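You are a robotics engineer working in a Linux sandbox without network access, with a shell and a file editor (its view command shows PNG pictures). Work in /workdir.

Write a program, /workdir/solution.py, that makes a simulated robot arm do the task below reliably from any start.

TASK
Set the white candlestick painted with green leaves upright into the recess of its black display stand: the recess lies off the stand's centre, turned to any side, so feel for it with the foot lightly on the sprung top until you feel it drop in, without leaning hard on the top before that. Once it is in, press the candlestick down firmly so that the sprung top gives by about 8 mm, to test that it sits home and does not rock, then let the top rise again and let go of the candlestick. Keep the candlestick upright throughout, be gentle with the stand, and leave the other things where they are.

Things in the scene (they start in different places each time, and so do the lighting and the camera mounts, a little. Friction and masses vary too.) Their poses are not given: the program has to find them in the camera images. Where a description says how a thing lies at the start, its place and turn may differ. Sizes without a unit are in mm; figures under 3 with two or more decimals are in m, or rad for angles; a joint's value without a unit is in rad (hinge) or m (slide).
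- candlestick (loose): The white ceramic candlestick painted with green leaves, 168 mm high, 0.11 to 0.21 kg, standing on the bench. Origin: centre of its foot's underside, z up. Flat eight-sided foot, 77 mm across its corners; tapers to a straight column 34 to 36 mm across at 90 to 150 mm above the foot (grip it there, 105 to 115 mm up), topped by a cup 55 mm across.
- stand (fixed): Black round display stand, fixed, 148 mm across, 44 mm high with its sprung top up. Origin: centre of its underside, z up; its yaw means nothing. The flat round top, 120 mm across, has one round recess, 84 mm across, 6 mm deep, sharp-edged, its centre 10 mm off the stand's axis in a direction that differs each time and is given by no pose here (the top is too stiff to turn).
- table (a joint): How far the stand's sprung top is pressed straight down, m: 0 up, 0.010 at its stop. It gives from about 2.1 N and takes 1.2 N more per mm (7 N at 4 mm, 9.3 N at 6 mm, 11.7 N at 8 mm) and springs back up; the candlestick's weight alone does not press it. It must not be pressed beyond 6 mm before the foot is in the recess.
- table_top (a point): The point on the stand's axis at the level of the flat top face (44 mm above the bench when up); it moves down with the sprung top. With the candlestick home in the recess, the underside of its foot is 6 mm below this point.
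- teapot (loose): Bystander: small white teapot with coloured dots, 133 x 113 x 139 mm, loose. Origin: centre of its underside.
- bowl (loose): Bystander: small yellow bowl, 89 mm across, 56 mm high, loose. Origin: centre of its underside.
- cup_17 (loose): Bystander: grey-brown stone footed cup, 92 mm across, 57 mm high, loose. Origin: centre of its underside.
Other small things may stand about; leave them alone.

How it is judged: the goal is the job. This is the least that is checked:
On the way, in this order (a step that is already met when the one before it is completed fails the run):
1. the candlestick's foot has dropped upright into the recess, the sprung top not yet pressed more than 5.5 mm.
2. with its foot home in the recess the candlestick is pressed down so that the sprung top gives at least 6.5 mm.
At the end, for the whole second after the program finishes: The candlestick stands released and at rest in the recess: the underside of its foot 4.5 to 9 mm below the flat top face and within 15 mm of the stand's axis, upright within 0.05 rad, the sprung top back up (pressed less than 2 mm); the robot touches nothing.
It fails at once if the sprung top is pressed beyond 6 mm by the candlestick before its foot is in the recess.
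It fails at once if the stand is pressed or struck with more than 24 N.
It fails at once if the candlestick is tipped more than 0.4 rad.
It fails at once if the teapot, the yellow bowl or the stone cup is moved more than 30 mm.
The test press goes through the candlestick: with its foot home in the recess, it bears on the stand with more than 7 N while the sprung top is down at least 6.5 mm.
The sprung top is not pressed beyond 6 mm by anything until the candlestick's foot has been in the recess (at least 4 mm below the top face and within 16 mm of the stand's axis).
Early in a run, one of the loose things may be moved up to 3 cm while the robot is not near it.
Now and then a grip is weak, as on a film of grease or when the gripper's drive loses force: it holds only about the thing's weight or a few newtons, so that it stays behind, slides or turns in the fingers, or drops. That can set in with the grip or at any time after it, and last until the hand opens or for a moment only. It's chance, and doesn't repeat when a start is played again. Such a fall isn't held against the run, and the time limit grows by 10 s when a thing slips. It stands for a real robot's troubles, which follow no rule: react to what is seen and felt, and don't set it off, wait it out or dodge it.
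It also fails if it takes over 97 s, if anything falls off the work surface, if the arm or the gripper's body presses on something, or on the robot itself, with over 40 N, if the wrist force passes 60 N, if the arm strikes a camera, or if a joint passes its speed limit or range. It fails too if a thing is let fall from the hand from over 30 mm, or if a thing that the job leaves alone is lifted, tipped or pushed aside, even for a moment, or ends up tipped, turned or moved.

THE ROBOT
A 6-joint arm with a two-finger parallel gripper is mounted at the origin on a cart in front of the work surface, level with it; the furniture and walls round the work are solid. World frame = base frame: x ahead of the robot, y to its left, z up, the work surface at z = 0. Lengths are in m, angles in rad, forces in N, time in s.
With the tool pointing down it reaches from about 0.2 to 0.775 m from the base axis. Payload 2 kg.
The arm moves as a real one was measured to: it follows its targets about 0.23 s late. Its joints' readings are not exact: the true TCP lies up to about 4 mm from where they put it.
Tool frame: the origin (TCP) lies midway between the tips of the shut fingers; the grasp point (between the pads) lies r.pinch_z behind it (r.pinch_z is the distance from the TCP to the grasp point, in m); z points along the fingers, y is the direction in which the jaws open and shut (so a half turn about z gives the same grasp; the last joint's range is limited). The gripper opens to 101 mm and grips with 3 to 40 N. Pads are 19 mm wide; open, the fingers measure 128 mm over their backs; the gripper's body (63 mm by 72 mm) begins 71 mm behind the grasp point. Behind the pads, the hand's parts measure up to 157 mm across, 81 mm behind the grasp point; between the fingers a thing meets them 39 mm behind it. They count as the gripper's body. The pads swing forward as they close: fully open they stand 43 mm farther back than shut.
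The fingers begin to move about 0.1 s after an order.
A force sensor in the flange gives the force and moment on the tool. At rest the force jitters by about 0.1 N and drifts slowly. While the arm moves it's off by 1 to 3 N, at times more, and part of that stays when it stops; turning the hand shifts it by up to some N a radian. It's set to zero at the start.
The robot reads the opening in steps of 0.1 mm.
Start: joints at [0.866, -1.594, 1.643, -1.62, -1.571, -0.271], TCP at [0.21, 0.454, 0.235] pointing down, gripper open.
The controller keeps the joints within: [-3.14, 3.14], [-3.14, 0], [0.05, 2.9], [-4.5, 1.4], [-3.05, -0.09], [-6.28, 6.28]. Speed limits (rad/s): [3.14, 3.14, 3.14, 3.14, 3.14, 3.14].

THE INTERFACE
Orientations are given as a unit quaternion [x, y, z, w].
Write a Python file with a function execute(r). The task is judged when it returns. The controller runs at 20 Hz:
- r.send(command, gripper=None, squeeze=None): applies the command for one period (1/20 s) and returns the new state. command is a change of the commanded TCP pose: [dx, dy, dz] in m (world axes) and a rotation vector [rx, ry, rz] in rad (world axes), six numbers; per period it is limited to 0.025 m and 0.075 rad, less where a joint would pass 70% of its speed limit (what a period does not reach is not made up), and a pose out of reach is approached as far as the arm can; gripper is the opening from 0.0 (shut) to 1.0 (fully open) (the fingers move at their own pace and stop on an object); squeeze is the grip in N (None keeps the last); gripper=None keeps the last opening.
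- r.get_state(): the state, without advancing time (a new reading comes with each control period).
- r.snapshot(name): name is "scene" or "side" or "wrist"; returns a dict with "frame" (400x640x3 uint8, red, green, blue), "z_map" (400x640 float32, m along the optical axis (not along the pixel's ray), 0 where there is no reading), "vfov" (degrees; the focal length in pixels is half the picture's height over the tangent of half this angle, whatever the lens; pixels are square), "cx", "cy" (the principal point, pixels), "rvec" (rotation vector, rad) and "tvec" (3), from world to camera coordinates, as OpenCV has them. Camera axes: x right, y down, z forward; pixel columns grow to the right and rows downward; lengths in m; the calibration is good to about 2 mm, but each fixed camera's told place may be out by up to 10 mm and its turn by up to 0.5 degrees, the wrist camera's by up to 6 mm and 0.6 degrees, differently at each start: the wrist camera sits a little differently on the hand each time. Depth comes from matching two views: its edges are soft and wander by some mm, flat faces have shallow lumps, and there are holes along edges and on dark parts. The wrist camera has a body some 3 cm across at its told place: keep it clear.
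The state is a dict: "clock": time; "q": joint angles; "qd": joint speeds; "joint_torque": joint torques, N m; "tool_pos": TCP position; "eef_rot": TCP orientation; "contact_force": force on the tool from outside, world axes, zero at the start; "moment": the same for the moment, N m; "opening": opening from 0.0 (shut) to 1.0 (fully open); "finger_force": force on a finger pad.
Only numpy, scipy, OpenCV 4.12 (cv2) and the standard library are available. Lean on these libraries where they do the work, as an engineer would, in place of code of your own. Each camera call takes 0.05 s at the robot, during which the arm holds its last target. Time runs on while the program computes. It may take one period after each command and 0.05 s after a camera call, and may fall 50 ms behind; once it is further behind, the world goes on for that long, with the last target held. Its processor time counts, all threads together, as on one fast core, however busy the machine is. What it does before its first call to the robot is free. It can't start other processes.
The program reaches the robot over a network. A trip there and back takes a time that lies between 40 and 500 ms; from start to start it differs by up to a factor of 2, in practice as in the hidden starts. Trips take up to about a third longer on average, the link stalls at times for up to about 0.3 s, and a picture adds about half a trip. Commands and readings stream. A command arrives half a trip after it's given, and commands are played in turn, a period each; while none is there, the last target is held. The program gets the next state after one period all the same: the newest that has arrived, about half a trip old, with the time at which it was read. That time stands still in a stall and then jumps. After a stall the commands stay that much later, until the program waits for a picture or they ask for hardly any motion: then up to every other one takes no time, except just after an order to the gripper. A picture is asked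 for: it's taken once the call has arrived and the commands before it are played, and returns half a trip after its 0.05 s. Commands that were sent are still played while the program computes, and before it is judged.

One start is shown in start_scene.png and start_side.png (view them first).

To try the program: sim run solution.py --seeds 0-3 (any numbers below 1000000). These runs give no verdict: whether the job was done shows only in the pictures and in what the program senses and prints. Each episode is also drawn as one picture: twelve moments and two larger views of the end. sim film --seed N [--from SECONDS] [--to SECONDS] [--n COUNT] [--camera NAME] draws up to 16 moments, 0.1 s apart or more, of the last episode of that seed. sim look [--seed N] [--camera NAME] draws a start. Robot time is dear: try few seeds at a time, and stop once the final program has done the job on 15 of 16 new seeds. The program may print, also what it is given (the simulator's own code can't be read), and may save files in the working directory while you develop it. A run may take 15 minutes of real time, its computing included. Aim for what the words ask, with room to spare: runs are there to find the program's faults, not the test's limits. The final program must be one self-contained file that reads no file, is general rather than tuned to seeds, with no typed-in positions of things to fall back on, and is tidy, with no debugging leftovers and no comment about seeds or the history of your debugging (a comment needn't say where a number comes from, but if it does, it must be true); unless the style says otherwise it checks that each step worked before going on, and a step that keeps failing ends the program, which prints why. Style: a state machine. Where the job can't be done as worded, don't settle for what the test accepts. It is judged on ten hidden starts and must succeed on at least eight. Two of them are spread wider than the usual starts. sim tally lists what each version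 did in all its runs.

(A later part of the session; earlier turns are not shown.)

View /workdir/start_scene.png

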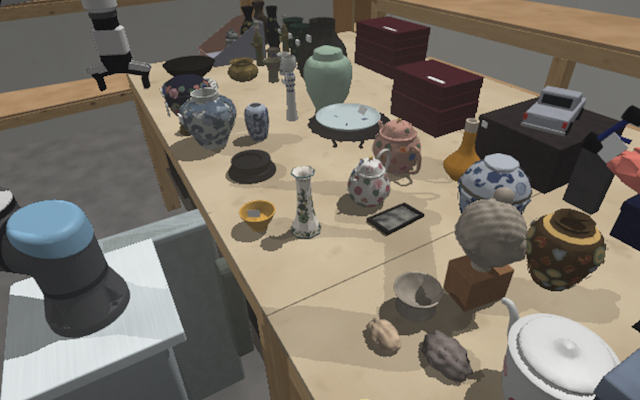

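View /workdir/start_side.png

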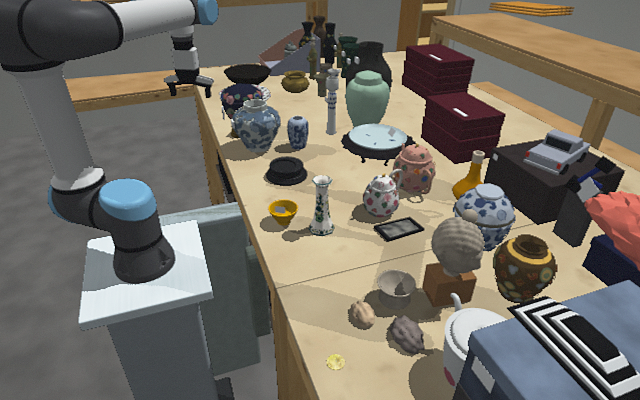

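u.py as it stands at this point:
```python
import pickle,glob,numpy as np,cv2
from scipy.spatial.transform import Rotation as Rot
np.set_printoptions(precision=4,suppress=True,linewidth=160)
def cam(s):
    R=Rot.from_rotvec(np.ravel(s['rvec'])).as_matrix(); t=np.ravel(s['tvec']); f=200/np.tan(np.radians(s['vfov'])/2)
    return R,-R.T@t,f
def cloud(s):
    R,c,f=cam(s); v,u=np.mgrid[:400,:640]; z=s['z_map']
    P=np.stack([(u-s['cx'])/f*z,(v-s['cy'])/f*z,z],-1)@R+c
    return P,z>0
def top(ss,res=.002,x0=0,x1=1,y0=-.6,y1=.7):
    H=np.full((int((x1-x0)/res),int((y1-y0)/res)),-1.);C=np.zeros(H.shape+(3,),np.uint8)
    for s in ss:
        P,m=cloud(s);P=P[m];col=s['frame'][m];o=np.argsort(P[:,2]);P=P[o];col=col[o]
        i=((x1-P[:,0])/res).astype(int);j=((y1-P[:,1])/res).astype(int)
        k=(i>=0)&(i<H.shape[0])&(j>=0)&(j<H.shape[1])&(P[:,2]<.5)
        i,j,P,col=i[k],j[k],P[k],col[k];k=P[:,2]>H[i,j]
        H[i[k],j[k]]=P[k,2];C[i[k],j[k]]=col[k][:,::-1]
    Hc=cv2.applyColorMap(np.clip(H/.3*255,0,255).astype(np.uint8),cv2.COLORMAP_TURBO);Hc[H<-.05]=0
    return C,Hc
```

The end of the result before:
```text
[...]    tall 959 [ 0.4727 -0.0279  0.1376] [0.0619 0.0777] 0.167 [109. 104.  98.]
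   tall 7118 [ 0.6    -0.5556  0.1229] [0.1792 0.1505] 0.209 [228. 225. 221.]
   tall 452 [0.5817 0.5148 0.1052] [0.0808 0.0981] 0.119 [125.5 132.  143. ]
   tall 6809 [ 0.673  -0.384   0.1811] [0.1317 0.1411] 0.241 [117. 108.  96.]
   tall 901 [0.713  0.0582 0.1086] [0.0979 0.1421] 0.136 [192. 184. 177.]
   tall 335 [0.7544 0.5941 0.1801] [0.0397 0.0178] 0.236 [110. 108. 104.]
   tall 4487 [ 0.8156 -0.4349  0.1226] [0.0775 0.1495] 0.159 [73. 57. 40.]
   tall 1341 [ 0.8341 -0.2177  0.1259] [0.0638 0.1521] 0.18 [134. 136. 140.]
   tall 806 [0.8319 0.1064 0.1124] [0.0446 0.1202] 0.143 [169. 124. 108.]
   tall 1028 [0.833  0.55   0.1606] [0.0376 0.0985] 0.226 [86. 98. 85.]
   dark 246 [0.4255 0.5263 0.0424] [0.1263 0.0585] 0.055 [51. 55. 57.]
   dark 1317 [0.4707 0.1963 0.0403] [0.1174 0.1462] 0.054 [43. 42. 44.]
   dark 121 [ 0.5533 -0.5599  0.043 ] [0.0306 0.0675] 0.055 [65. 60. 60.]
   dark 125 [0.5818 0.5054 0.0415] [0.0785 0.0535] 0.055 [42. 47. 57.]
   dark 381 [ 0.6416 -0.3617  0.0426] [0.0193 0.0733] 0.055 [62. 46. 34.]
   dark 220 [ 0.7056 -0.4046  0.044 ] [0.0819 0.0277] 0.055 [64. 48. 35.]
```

```bash
cd /workdir; cat > base.py <<'E'
import numpy as np, cv2
from scipy import ndimage
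from scipy.optimize import least_squares
from scipy.spatial.transform import Rotation as Rot
UP=np.array([0,0,1.])
def hand(az,p=np.radians(25)):
    return Rot.from_euler('ZYZ',[az,np.pi/2+p,np.pi])
def cloud(s):
    R=Rot.from_rotvec(np.ravel(s['rvec'])).as_matrix(); t=np.ravel(s['tvec']); f=200/np.tan(np.radians(s['vfov'])/2)
    v,u=np.nonzero(s['z_map']>0); z=s['z_map'][v,u]
    return (np.c_[(u-s['cx'])/f*z,(v-s['cy'])/f*z,z]-t)@R, s['frame'][v,u]
class Arm:
    def __init__(s,r):
        s.r=r;s.s=r.get_state();s.p=np.array(s.s['tool_pos']);s.R=Rot.from_quat(s.s['eef_rot'])
    def step(s,p=None,R=None,**k):
        p=s.p if p is None else p;R=s.R if R is None else R
        s.s=s.r.send(np.r_[p-s.p,(R*s.R.inv()).as_rotvec()],**k);s.p=np.array(p);s.R=R
    def move(s,p,R=None,v=.25,w=.8):
        R=s.R if R is None else R;p0,R0=s.p,s.R;rv=(R*R0.inv()).as_rotvec()
        n=int(np.ceil(20*max(1.57*np.linalg.norm(p-p0)/v,1.57*np.linalg.norm(rv)/w,.3)))
        for i in range(1,n+1):
            a=(1-np.cos(np.pi*i/n))/2;s.step(p0+a*(p-p0),Rot.from_rotvec(a*rv)*R0)
    def wait(s,t,**k):
        for i in range(int(t*20)): s.step(**k)
E
cat > log.py <<'E'

import pickle as _pk, time as _tm
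class _Log:
    def __init__(s,r): s.r=r;s.pinch_z=r.pinch_z;s.S=[];s.P=[];s.c=np.array(r.get_state()['tool_pos'])
    def get_state(s): return s.r.get_state()
    def send(s,c,gripper=None,squeeze=None):
        st=s.r.send(c,gripper=gripper,squeeze=squeeze);s.c=s.c+np.array(c[:3]);s.S.append(dict(st,cmd=s.c,g=gripper));return st
    def snapshot(s,n):
        p=s.r.snapshot(n);s.P.append(dict(p,name=n,st=s.r.get_state(),i=len(s.S)));return p
_ex=execute
def execute(r):
    L=_Log(r);f='d/run_%d.pk'%(_tm.time_ns()//1000%10**10);print(f)
    try:_ex(L)
    finally:_pk.dump((L.S,L.P),open(f,'wb'))
E
cat > e1.py <<'E'
def coarse(r):
    Ps=[];Cs=[]
    for n in ('scene','side'):
        P,C=cloud(r.snapshot(n));m=(P[:,0]>.3)&(P[:,0]<.75)&(abs(P[:,1])<.42)&(P[:,2]>-.03);Ps.append(P[m]);Cs.append(C[m])
    P=np.vstack(Ps);C=np.vstack(Cs);out={}
    for name,k in (('tall',(P[:,2]>.09)),('dark',(P[:,2]>.03)&(P[:,2]<.055)&(C.max(1)<70))):
        Q=P[k];ij=((Q[:,:2]-[.25,-.6])/.006).astype(int);G=np.zeros((101,201),int);np.add.at(G,tuple(ij.T),1)
        L,n=ndimage.label(G>0,np.ones((3,3)));l=L[tuple(ij.T)]
        for i in range(1,n+1):
            q=Q[l==i]
            if name=='tall' and len(q)>400 and abs(q[:,2].max()-.168)<.012 and np.ptp(q[:,0])<.08: out[name]=q[q[:,2]>.155].mean(0)
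            if name=='dark' and len(q)>800: out[name]=q.mean(0)
    return out['tall']*[1,1,0],out['dark']*[1,1,0]
def execute(r):
    A=Arm(r);c,s=coarse(r);print(c,s)
    az=np.arctan2(s[1],s[0])+np.radians(65);u=np.array([np.cos(az),np.sin(az),0]);Rs=hand(az);us=u
    print(Rs.as_matrix())
    A.move(A.p+[0,0,.06]);A.move(s-.1*u+.23*UP,Rs);A.wait(1);r.snapshot('wrist');r.snapshot('wrist');r.snapshot('scene')
    az=np.arctan2(c[1],c[0])+np.radians(65);u=np.array([np.cos(az),np.sin(az),0]);R=hand(az)
    A.move(c-.09*u+.27*UP,R);A.move(c-.09*u+.15*UP,R);A.wait(1)
    P,_=cloud(r.snapshot('wrist'))
    z0=np.median(P[(abs(P[:,2])<.02)&(np.hypot(*(P-c)[:,:2].T)<.15),2])
    Q=P[(np.hypot(*(P-c)[:,:2].T)<.045)&(P[:,2]>.095+z0)&(P[:,2]<.135+z0)]
    x=least_squares(lambda x:np.hypot(*(Q[:,:2]-x).T)-.0175,c[:2],loss='soft_l1',f_scale=.001).x
    print(z0,x);c=np.r_[x,0]
    g=c+.11*UP+R.apply([0,0,.018])
    A.move(g,v=.1);A.wait(1);r.snapshot('wrist')
    A.wait(2,gripper=0.,squeeze=40);r.snapshot('wrist');r.snapshot('scene')
    A.move(g+.09*UP,v=.1);A.wait(1.5);r.snapshot('wrist')
    t=s+(.11+.044)*UP+Rs.apply([0,0,.018])
    A.move(t+.046*UP,Rs,v=.15);A.move(t+.008*UP,v=.05);A.wait(1.5);r.snapshot('wrist');r.snapshot('scene');r.snapshot('side')
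    f0=A.s['contact_force'][2]
    for i in range(200):
        A.step(A.p-UP*.0001)
        if A.s['contact_force'][2]-f0>2.5:break
    A.wait(1.5);r.snapshot('wrist');p=A.p
    v=np.cross(UP,us)
    for d in (us*.004,-us*.004,0*us,v*.004,-v*.004,0*v):
        A.move(p+d,v=.008);A.wait(1);r.snapshot('wrist')
    A.move(p+.01*UP,v=.01);A.wait(1.5);r.snapshot('wrist')
E
cat base.py e1.py log.py > dev.py; sim run dev.py --seeds 1
```

```text
seed 1: ran (50.07 s, 0.05 s of it while the program computed)
  peaks (forces smoothed over 0.04 s; joint_speed as a share of its limit): {'wrist_N': 3.53, 'joint_speed': 0.34}
  printed:
    d/run_9176682849.pk
    [ 0.52558883 -0.15810037  0.        ] [0.61331924 0.21557866 0.        ]
    [[ 4.14875425e-02  9.95169868e-01  8.89703219e-02]
     [ 4.20576960e-01 -9.81678887e-02  9.01930201e-01]
     [ 9.06307787e-01 -5.55111512e-17 -4.22618262e-01]]
    -0.002199102063438906 [ 0.54081431 -0.16992241]
seed 1 drawn, picture: /workdir/pics/film_7_1.png
1 run
```

```bash
cd /workdir; cat >> u.py <<'E'
def load(f=None):
    import os
    return pickle.load(open(f or max(glob.glob('d/run_*'),key=os.path.getmtime),'rb'))
def plot(t,rows,W=1400,H=150,fn='m.png'):
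    out=[]
    for name,Y in rows:
        Y=np.array(Y,float).reshape(len(t),-1);im=np.full((H,W,3),255,np.uint8);lo,hi=Y.min(),Y.max()+1e-9
        x=(np.array(t)-t[0])/(t[-1]-t[0])*(W-1)
        for s in range(int(t[0])+1,int(t[-1])+1):
            xx=int((s-t[0])/(t[-1]-t[0])*(W-1));cv2.line(im,(xx,0),(xx,H),(225,225,225));
            if s%2==0:cv2.putText(im,str(s),(xx,H-3),0,.35,(0,0,0))
        y0=int(H-5-(0-lo)/(hi-lo)*(H-10));cv2.line(im,(0,y0),(W,y0),(180,180,180))
        for j in range(Y.shape[1]):
            cv2.polylines(im,[np.c_[x,H-5-(Y[:,j]-lo)/(hi-lo)*(H-10)].astype(np.int32)],False,[(0,0,255),(0,160,0),(255,0,0),(0,0,0)][j%4])
        cv2.putText(im,'%s [%.3f, %.3f]'%(name,lo,hi),(5,12),0,.45,(0,0,0));im[-1]=0;out.append(im)
    cv2.imwrite(fn,np.vstack(out))
def col(S,k): return np.array([s[k] for s in S])
def sheet(P,fn='m2.png',n=2):
    I=[p['frame'][...,::-1] if isinstance(p,dict) else p for p in P]
    while len(I)%n:I.append(I[0]*0)
    cv2.imwrite(fn,np.vstack([np.hstack(I[k:k+n]) for k in range(0,len(I),n)]))
def dz(p,k=.5): return cv2.applyColorMap(np.clip(p['z_map']/k*255,0,255).astype(np.uint8),cv2.COLORMAP_TURBO)
E
python3 -c "
from u import *
S,P=load();t=col(S,'clock');p=col(S,'tool_pos')
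print([(q['name'],round(q['st']['clock'],1)) for q in P])
plot(t,[('p',p),('err',np.clip(p-col(S,'cmd'),-.003,.003)),('F',col(S,'contact_force')),('M',col(S,'moment')),('op',col(S,'opening')),('ff',col(S,'finger_force'))])
sheet([P[2],dz(P[2]),P[5],dz(P[5]),P[6],P[7],P[10],dz(P[10]),P[11],P[12]])
"
```

View /workdir/m.png

View /workdir/m2.png

View /workdir/pics/film_7_1.png

```text
[('scene', 0.1), ('side', 0.3), ('wrist', 5.2), ('wrist', 5.4), ('scene', 5.5), ('wrist', 9.9), ('wrist', 13.0), ('wrist', 15.2), ('scene', 15.3), ('wrist', 18.5), ('wrist', 25.6), ('scene', 25.7), ('side', 25.9), ('wrist', 31.8), ('wrist', 33.8), ('wrist', 36.6), ('wrist', 38.6), ('wrist', 40.6), ('wrist', 43.4), ('wrist', 45.4), ('wrist', 48.7)]
```

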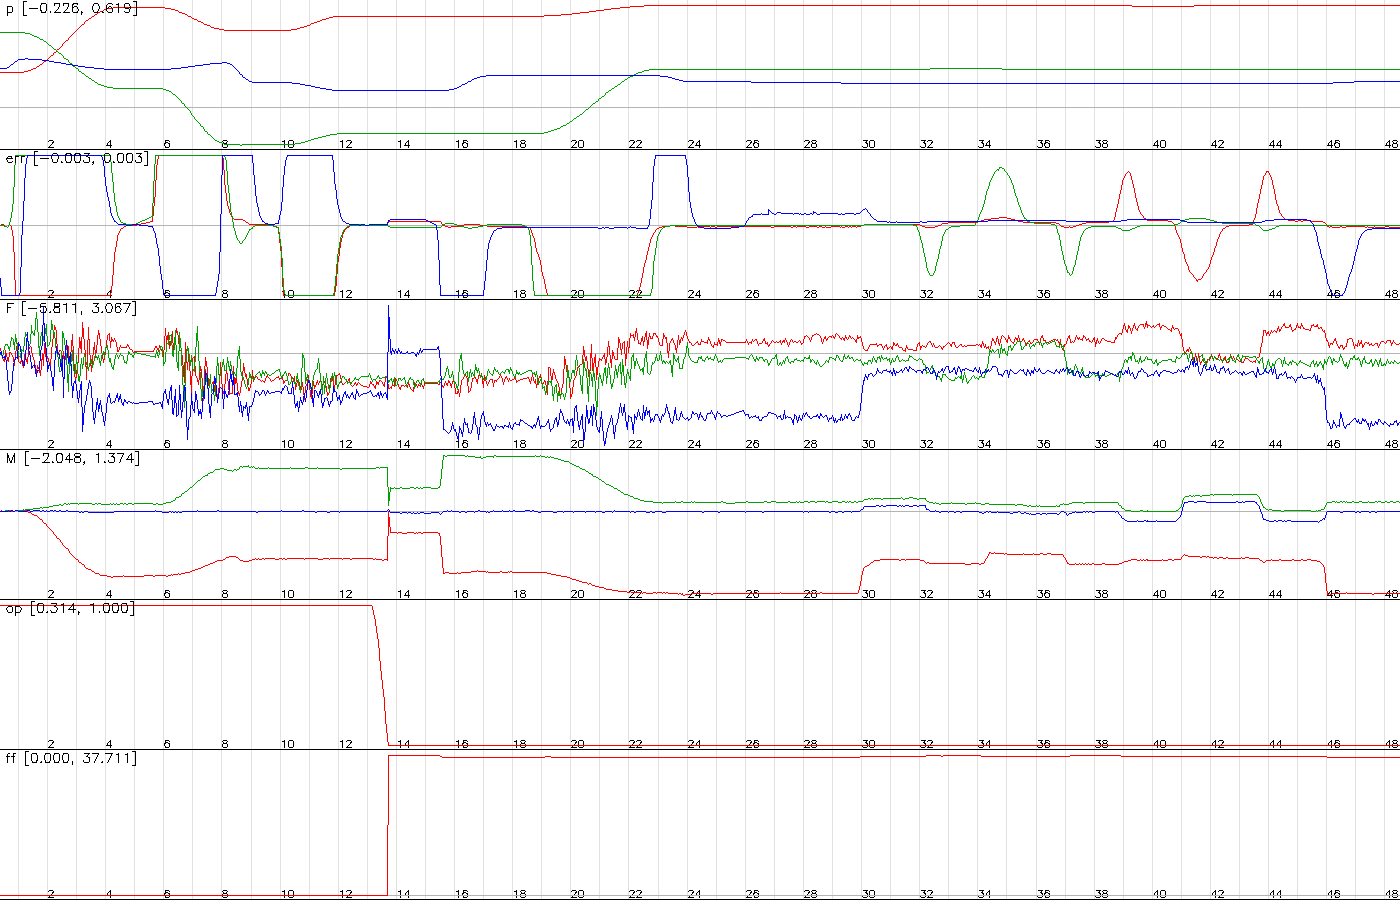

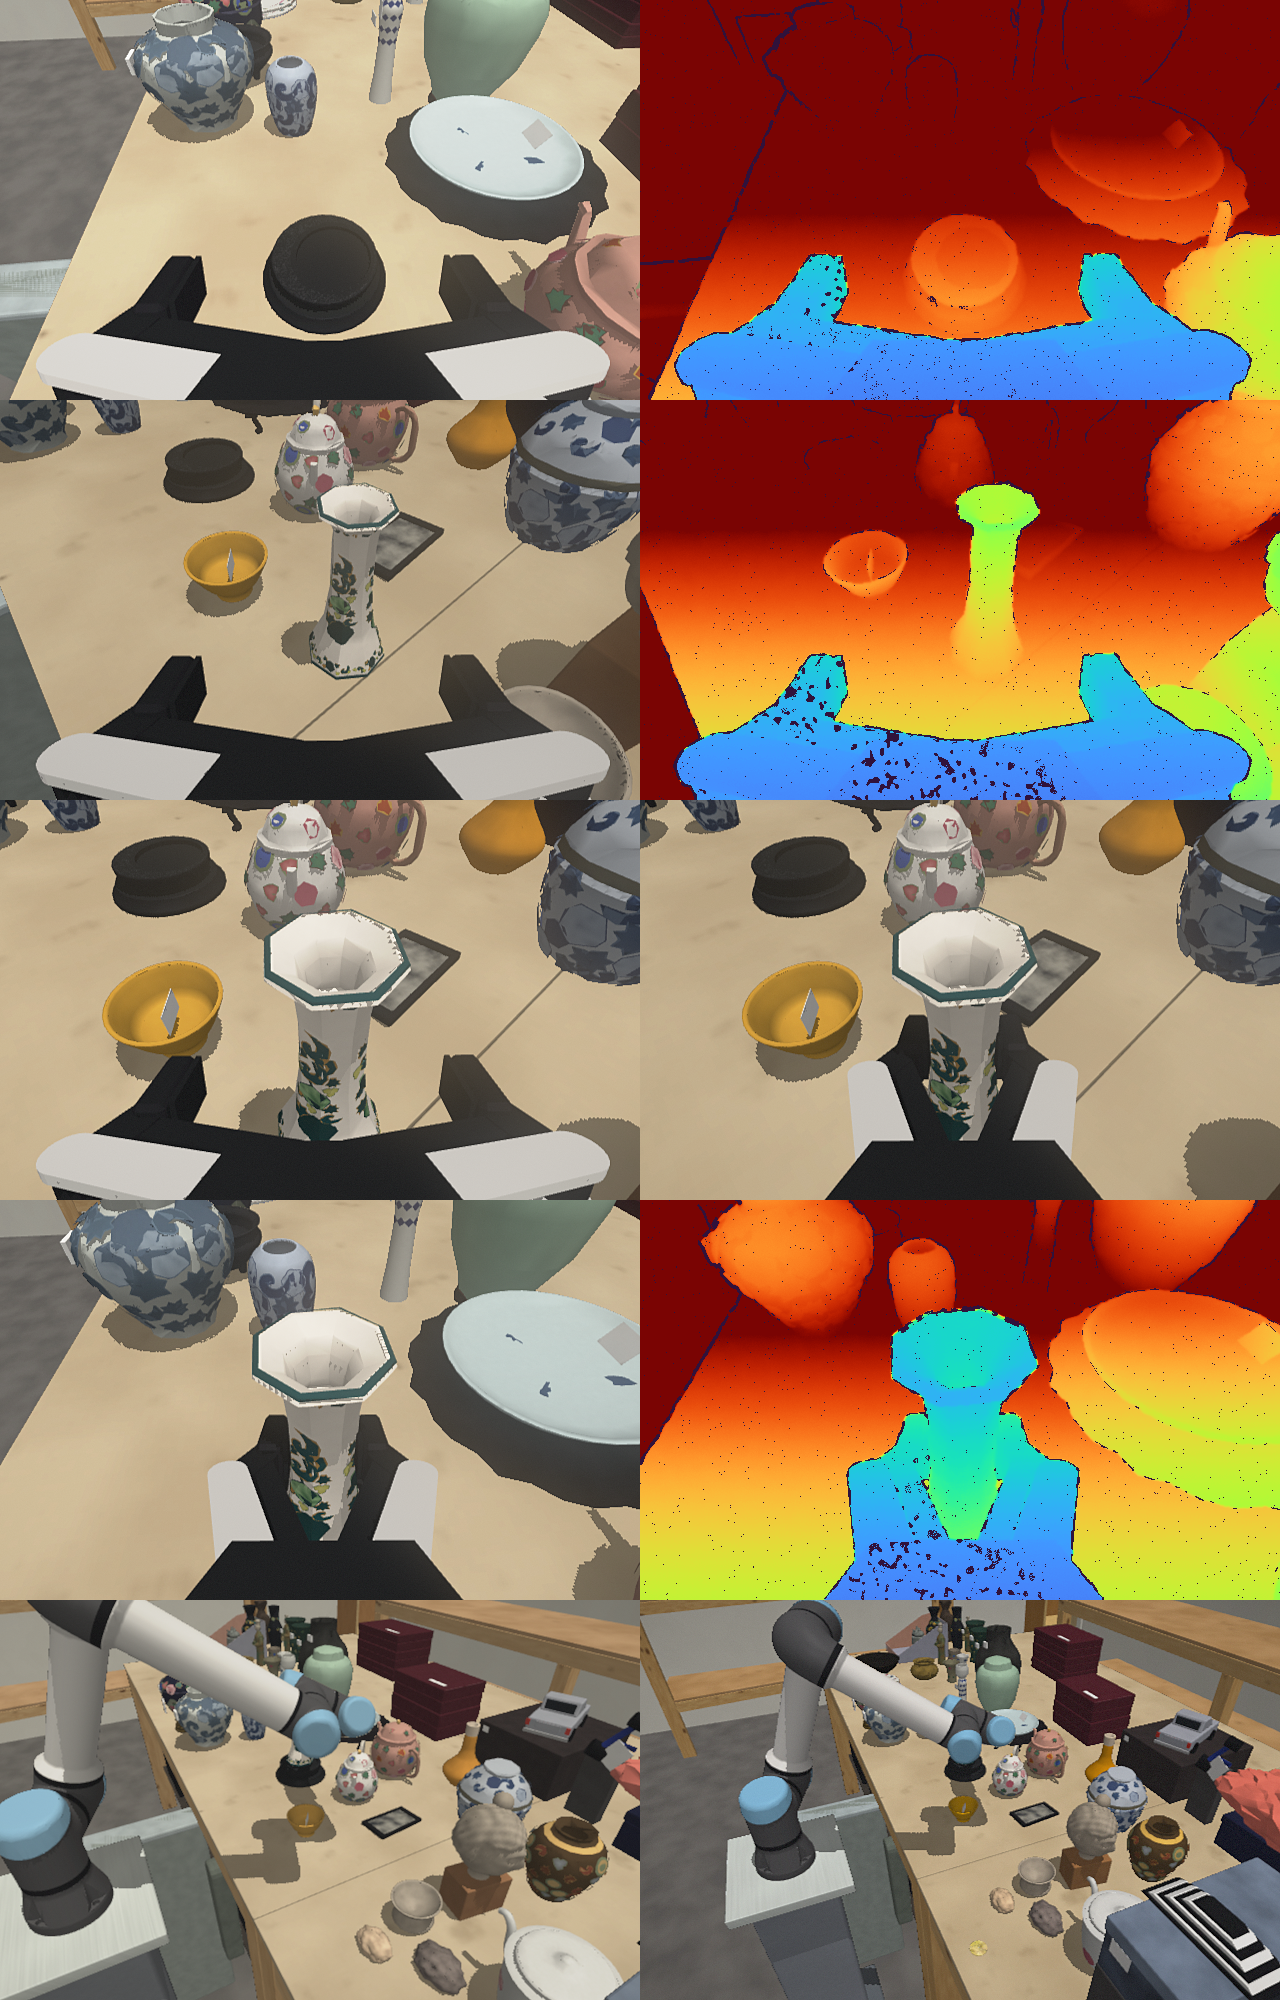

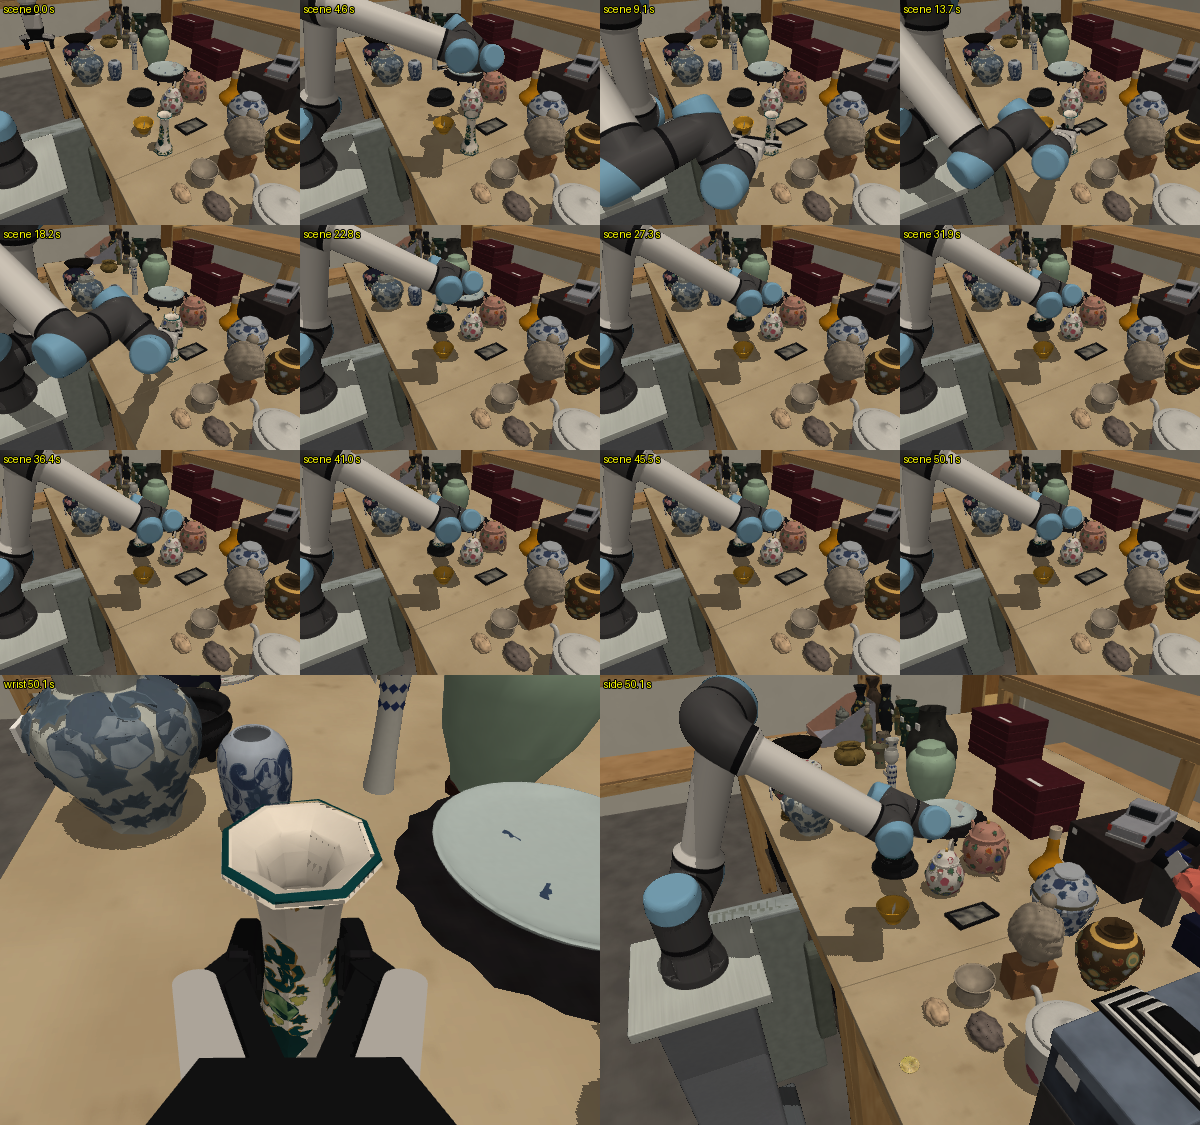

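```bash
cd /workdir; cat > t2.py <<'E'
from u import *
from scipy.optimize import least_squares
S,P=load()
def level(p,c):
    Q,m=cloud(p);Q=Q[m];k=(abs(Q[:,2])<.015)&(np.hypot(*(Q[:,:2]-c).T)<.25)
    A=np.c_[Q[:,:2]-c,np.ones(len(Q))]
    for t in (.005,.003,.002):
        w=np.linalg.lstsq(A[k],Q[k,2],rcond=None)[0];e=Q[:,2]-A@w;k=(abs(e)<t)&(np.hypot(*(Q[:,:2]-c).T)<.25)
    print(w,e[k].std());R=Rot.from_rotvec([-w[1],w[0],0]);o=np.r_[c,w[2]]
    return R.apply(Q-o)+np.r_[c,0],p['frame'][m]
ims=[]
for i in (5,6):
    c=np.array([.5408,-.170]);Q,C=level(P[i],c)
    k=(np.hypot(*(Q[:,:2]-c).T)<.055)&(Q[:,2]>.002);Q=Q[k];C=C[k]
    top=Q[Q[:,2]>.162];cc=np.array(cv2.minEnclosingCircle((top[:,:2]*1000).astype(np.float32))[0])/1000;print(cc)
    im=np.zeros((900,350,3),np.uint8);r=np.hypot(*(Q[:,:2]-cc).T)
    for z in range(0,180,10): im[899-z*5]=70
    for z in range(0,70,10): im[:,z*5]=70
    im[(899-Q[:,2]*5000).astype(int).clip(0,899),(r*5000).astype(int).clip(0,349)]=255;ims.append(im)
    im=np.zeros((900,300,3),np.uint8)
    for j,(a,b) in enumerate(((.161,.18),(.10,.125),(.004,.014) if i==5 else (.07,.08))):
        q=Q[(Q[:,2]>a)&(Q[:,2]<b)];uv=((q[:,:2]-cc)*3500+150).astype(int).clip(0,299);im[uv[:,1]+300*j,uv[:,0]]=255;cv2.circle(im,(150,150+300*j),2,(0,0,255));cv2.circle(im,(150,150+300*j),61,(0,0,255))
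    ims.append(im)
cv2.imwrite('m.png',np.hstack(ims))
ims=[]
for i in (2,3):
    c=np.array([.613,.2156]);Q,C=level(P[i],c)
    k=(abs(Q[:,:2]-c).max(1)<.089);Q=Q[k];C=C[k]
    im=np.zeros((540,540,3),np.uint8);uv=((Q[:,:2]-c)*3000+270).astype(int)
    cm=cv2.applyColorMap(np.clip((Q[:,2]-.03)/.02*255,0,255).astype(np.uint8)[:,None],cv2.COLORMAP_TURBO)[:,0]
    for a,b in zip(uv,cm):cv2.circle(im,tuple(map(int,a)),2,tuple(map(int,b)),-1)
    ims.append(im)
ims.append(cv2.resize(np.clip(P[2]['frame'][205:340,255:390,::-1].astype(int)*3,0,255).astype(np.uint8),(540,540)))
cv2.imwrite('m2.png',np.hstack(ims))
t=col(S,'clock');k=(t>28)&(t<48);p=col(S,'tool_pos')[k]
plot(t[k],[('p',p-p[0]),('F',col(S,'contact_force')[k]-col(S,'contact_force')[k][:20].mean(0)),('M',col(S,'moment')[k]-col(S,'moment')[k][:20].mean(0))],H=250,fn='m3.png')
E
python3 t2.py
```

View /workdir/m.png

View /workdir/m2.png

View /workdir/m3.png

```text
[-0.0014 -0.0024 -0.0023] 0.0007072565140920999
[ 0.5412 -0.1693]
[-0.0013 -0.0028 -0.0019] 0.0006672699453401177
[ 0.5418 -0.1694]
[ 0.0011 -0.0029 -0.0022] 0.0007974664527416075
[ 0.0008 -0.0037 -0.0022] 0.0007851806496661883
```

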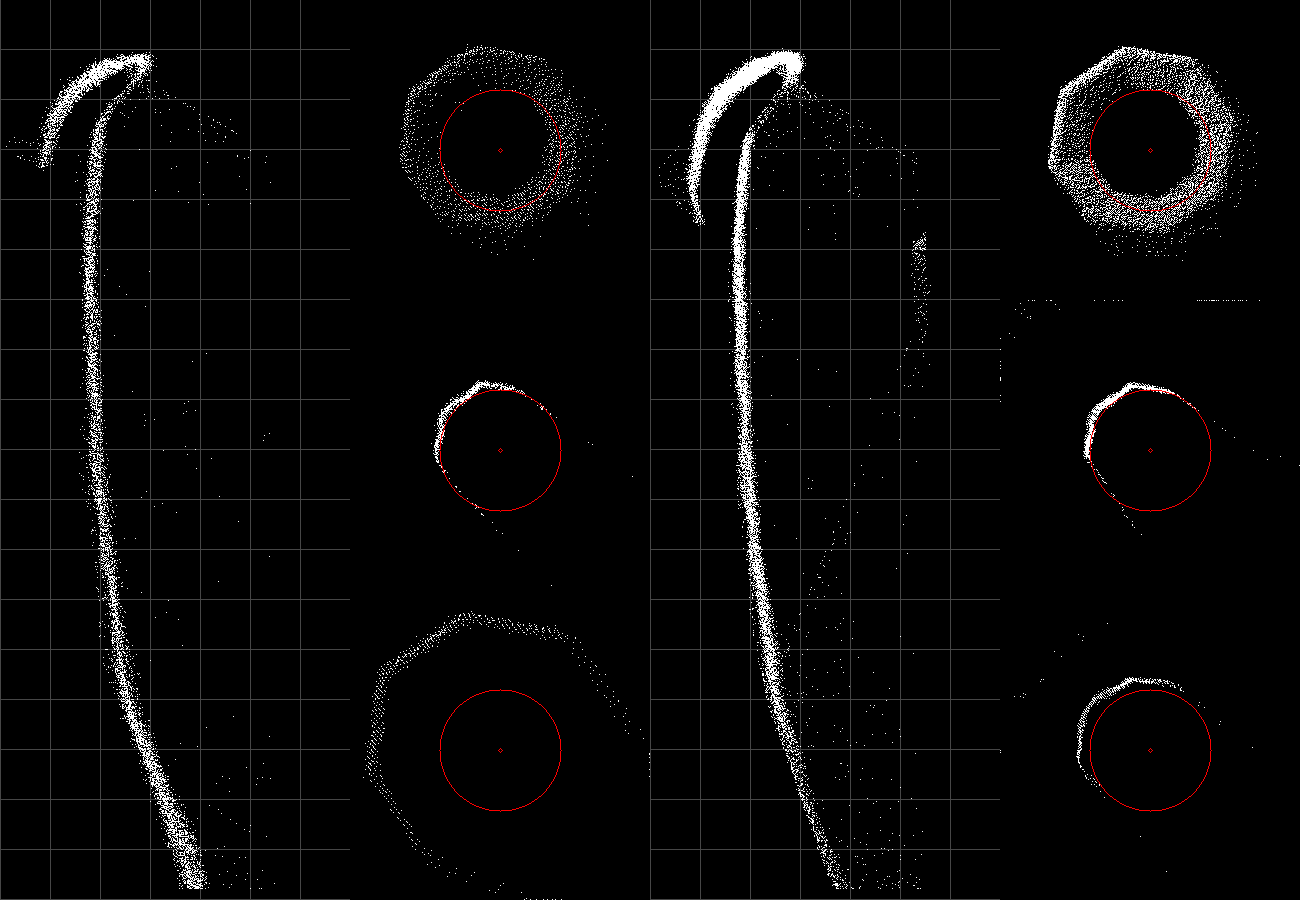

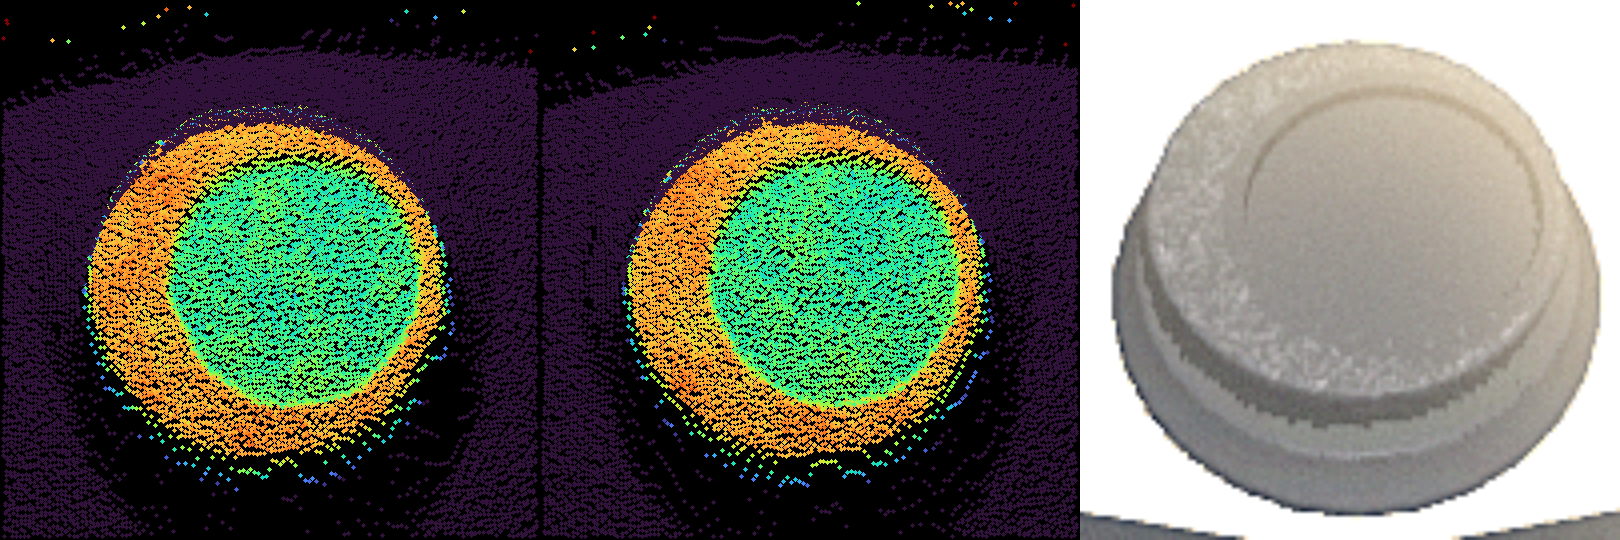

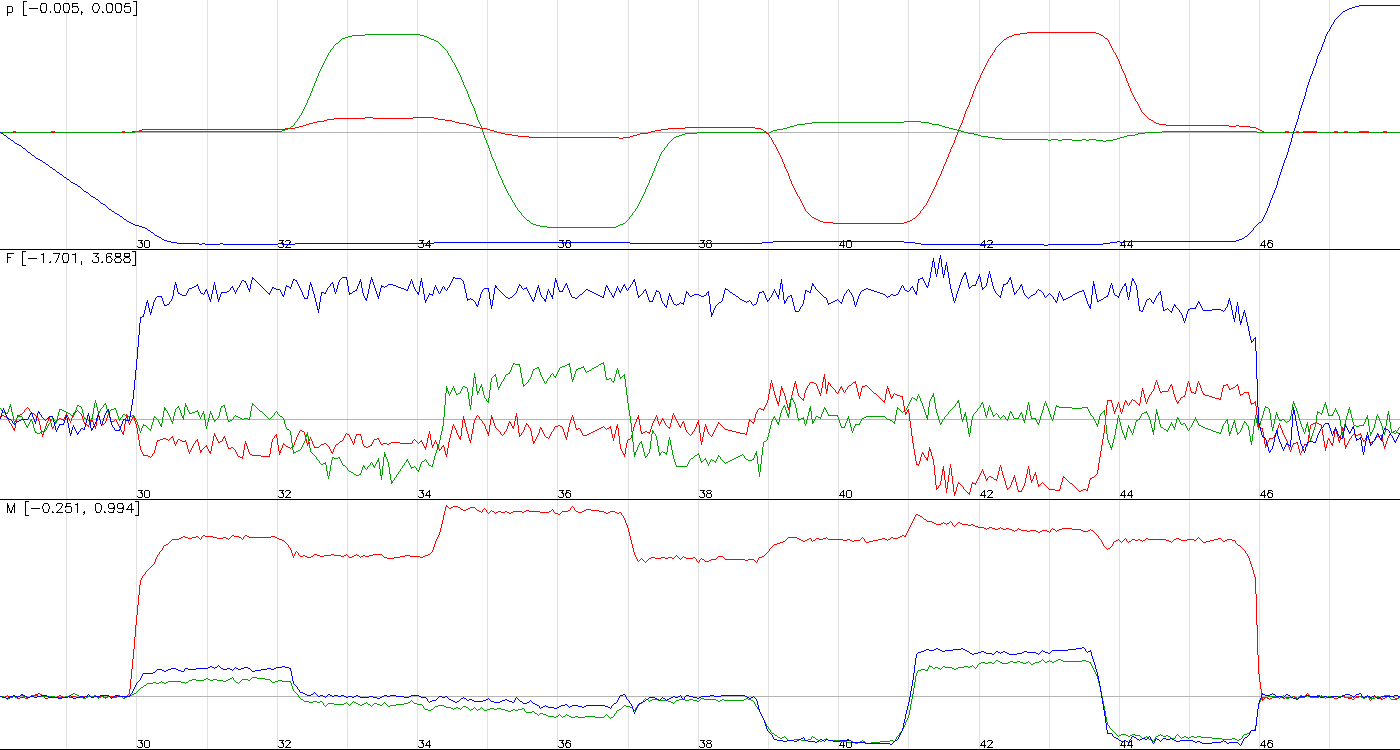

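```bash
cd /workdir; cat > t3.py <<'E'
from u import *
from scipy.optimize import least_squares
ims=[]
for f in sorted(glob.glob('d/start*')):
    D=pickle.load(open(f,'rb'));P,m=cloud(D['wrist']);T=Rot.from_quat(D['s']['eef_rot']);Q=T.inv().apply(P[m]-D['s']['tool_pos'])
    Q=Q[(Q[:,2]<-.02)&(abs(Q[:,0])<.04)&(abs(Q[:,1])<.09)]
    im=np.zeros((500,600,3),np.uint8)
    im[(-Q[:,2]*3000).astype(int).clip(0,499)-50,(Q[:,1]*3000+300).astype(int)]=255
    im[(-Q[:,0]*3000+400).astype(int).clip(0,499),(-Q[:,2]*3000).astype(int).clip(0,599)]=(0,255,0)
    ims.append(im);o=[]
    for sg in (-1,1):
        q=Q[(Q[:,1]*sg>.035)&(Q[:,2]>-.075)];q=q[q[:,0]>np.percentile(q[:,0],80)-.004]
        tip=np.percentile(q[:,2],98);q=q[q[:,2]>tip-.015];o.append([np.median(q[:,0]),np.median(q[:,1]),tip])
    print(np.mean(o,0)*1000,np.diff(o,axis=0)*1000)
sheet(ims,'m.png',3)
S,P=load();Qs=[]
for i in (5,6):
    Q,m=cloud(P[i]);Q=Q[m];c=np.array([.541,-.1695]);Q=Rot.from_rotvec([.0026,-.0014,0]).apply(Q-np.r_[c,-.0021]);Qs.append(Q[(np.hypot(*Q[:,:2].T)<.042)&(Q[:,2]>.003)])
Z=np.array([0,5,10,20,30,40,50,70,90,110,130,145,152,157,162])/1000
def ap(Q,x):
    d=Q[:,:2]-x[:2];return np.hypot(*d.T)*np.cos((np.arctan2(d[:,1],d[:,0])-x[2]+np.pi/8)%(np.pi/4)-np.pi/8)
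ims=[]
for Q in Qs:
  q=Q[(Q[:,2]<.155)&(np.hypot(*Q[:,:2].T)>.0145)&((Q[:,2]<.14)|(Q[:,:2]@[.67,.74]<0))]
  b=min((least_squares(lambda x:ap(q,x)-np.interp(q[:,2],Z,x[3:]),np.r_[0,0,p,np.interp(Z,[0,.04,.1,.15,.162],[.036,.023,.017,.018,.025])],loss='cauchy',f_scale=.0007,x_scale=np.r_[.001,.001,.1,Z*0+.001]) for p in (0,.4)),key=lambda r:r.cost)
  print(b.x*1000,np.median(abs(b.fun)))
  im=np.zeros((900,500,3),np.uint8);a=ap(Q,b.x)
  for z in range(0,180,10): im[899-z*5]=70
  for z in range(0,50,5): im[:,z*10]=70
  im[(899-Q[:,2]*5000).astype(int).clip(0,899),(a*10000).astype(int).clip(0,499)]=255;ims.append(im)
  print([(r,round(np.median(Q[(abs(a-r/1000)<.0004)&(Q[:,2]>.143+.0009*r*(r>13)+.003*(r>19)),2])*1000,1)) for r in (9,10,11,12,14,16,18,20,22,24,26)])
cv2.imwrite('m2.png',np.hstack(ims))
E
python3 t3.py
```

View /workdir/m.png

View /workdir/m2.png

```text
[  5.023    0.9931 -46.7882] [[ -0.3314 109.4096  -0.3223]]
[  7.3148  -4.0324 -47.6818] [[  0.2973 109.3904   0.5861]]
[ 10.0152  -0.0797 -42.9078] [[  0.4567 109.9537   1.1555]]
[ 10.046    0.2028 -48.7363] [[  0.1313 109.2786   1.0365]]
[ 13.2709   1.0069 -43.7895] [[ -0.6062 108.427   -0.2733]]
[  9.5945   1.7164 -50.436 ] [[  0.3711 109.3281  -0.2619]]
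[ -1.1119  -1.4268 168.0945  37.0271  35.6858  34.4902  30.606   26.8682  23.1072  21.6272  19.0935  16.9825  16.3548  15.7022  16.6468  17.253   18.0515
  25.    ] 0.00041892627044335523
[(9, np.float64(148.2)), (10, np.float64(149.5)), (11, np.float64(151.6)), (12, np.float64(155.3)), (14, np.float64(159.4)), (16, np.float64(161.9)), (18, np.float64(163.4)), (20, np.float64(165.1)), (22, np.float64(166.7)), (24, np.float64(168.0)), (26, np.float64(nan))]
[ -0.4118  -1.2828 174.4697  38.7001  36.276   34.3832  30.3099  27.0029  23.5978  21.8739  18.9392  17.0902  16.3193  15.621   16.5137  17.2158  19.5452
  25.    ] 0.00033141232793731587
[(9, np.float64(144.7)), (10, np.float64(147.0)), (11, np.float64(152.0)), (12, np.float64(155.8)), (14, np.float64(159.6)), (16, np.float64(162.3)), (18, np.float64(163.8)), (20, np.float64(165.4)), (22, np.float64(167.0)), (24, np.float64(168.5)), (26, np.float64(169.6))]
numpy/_core/fromnumeric.py:3860: RuntimeWarning: Mean of empty slice.
  return _methods._mean(a, axis=axis, dtype=dtype,
numpy/_core/_methods.py:144: RuntimeWarning: invalid value encountered in scalar divide
  ret = ret.dtype.type(ret / rcount)
```

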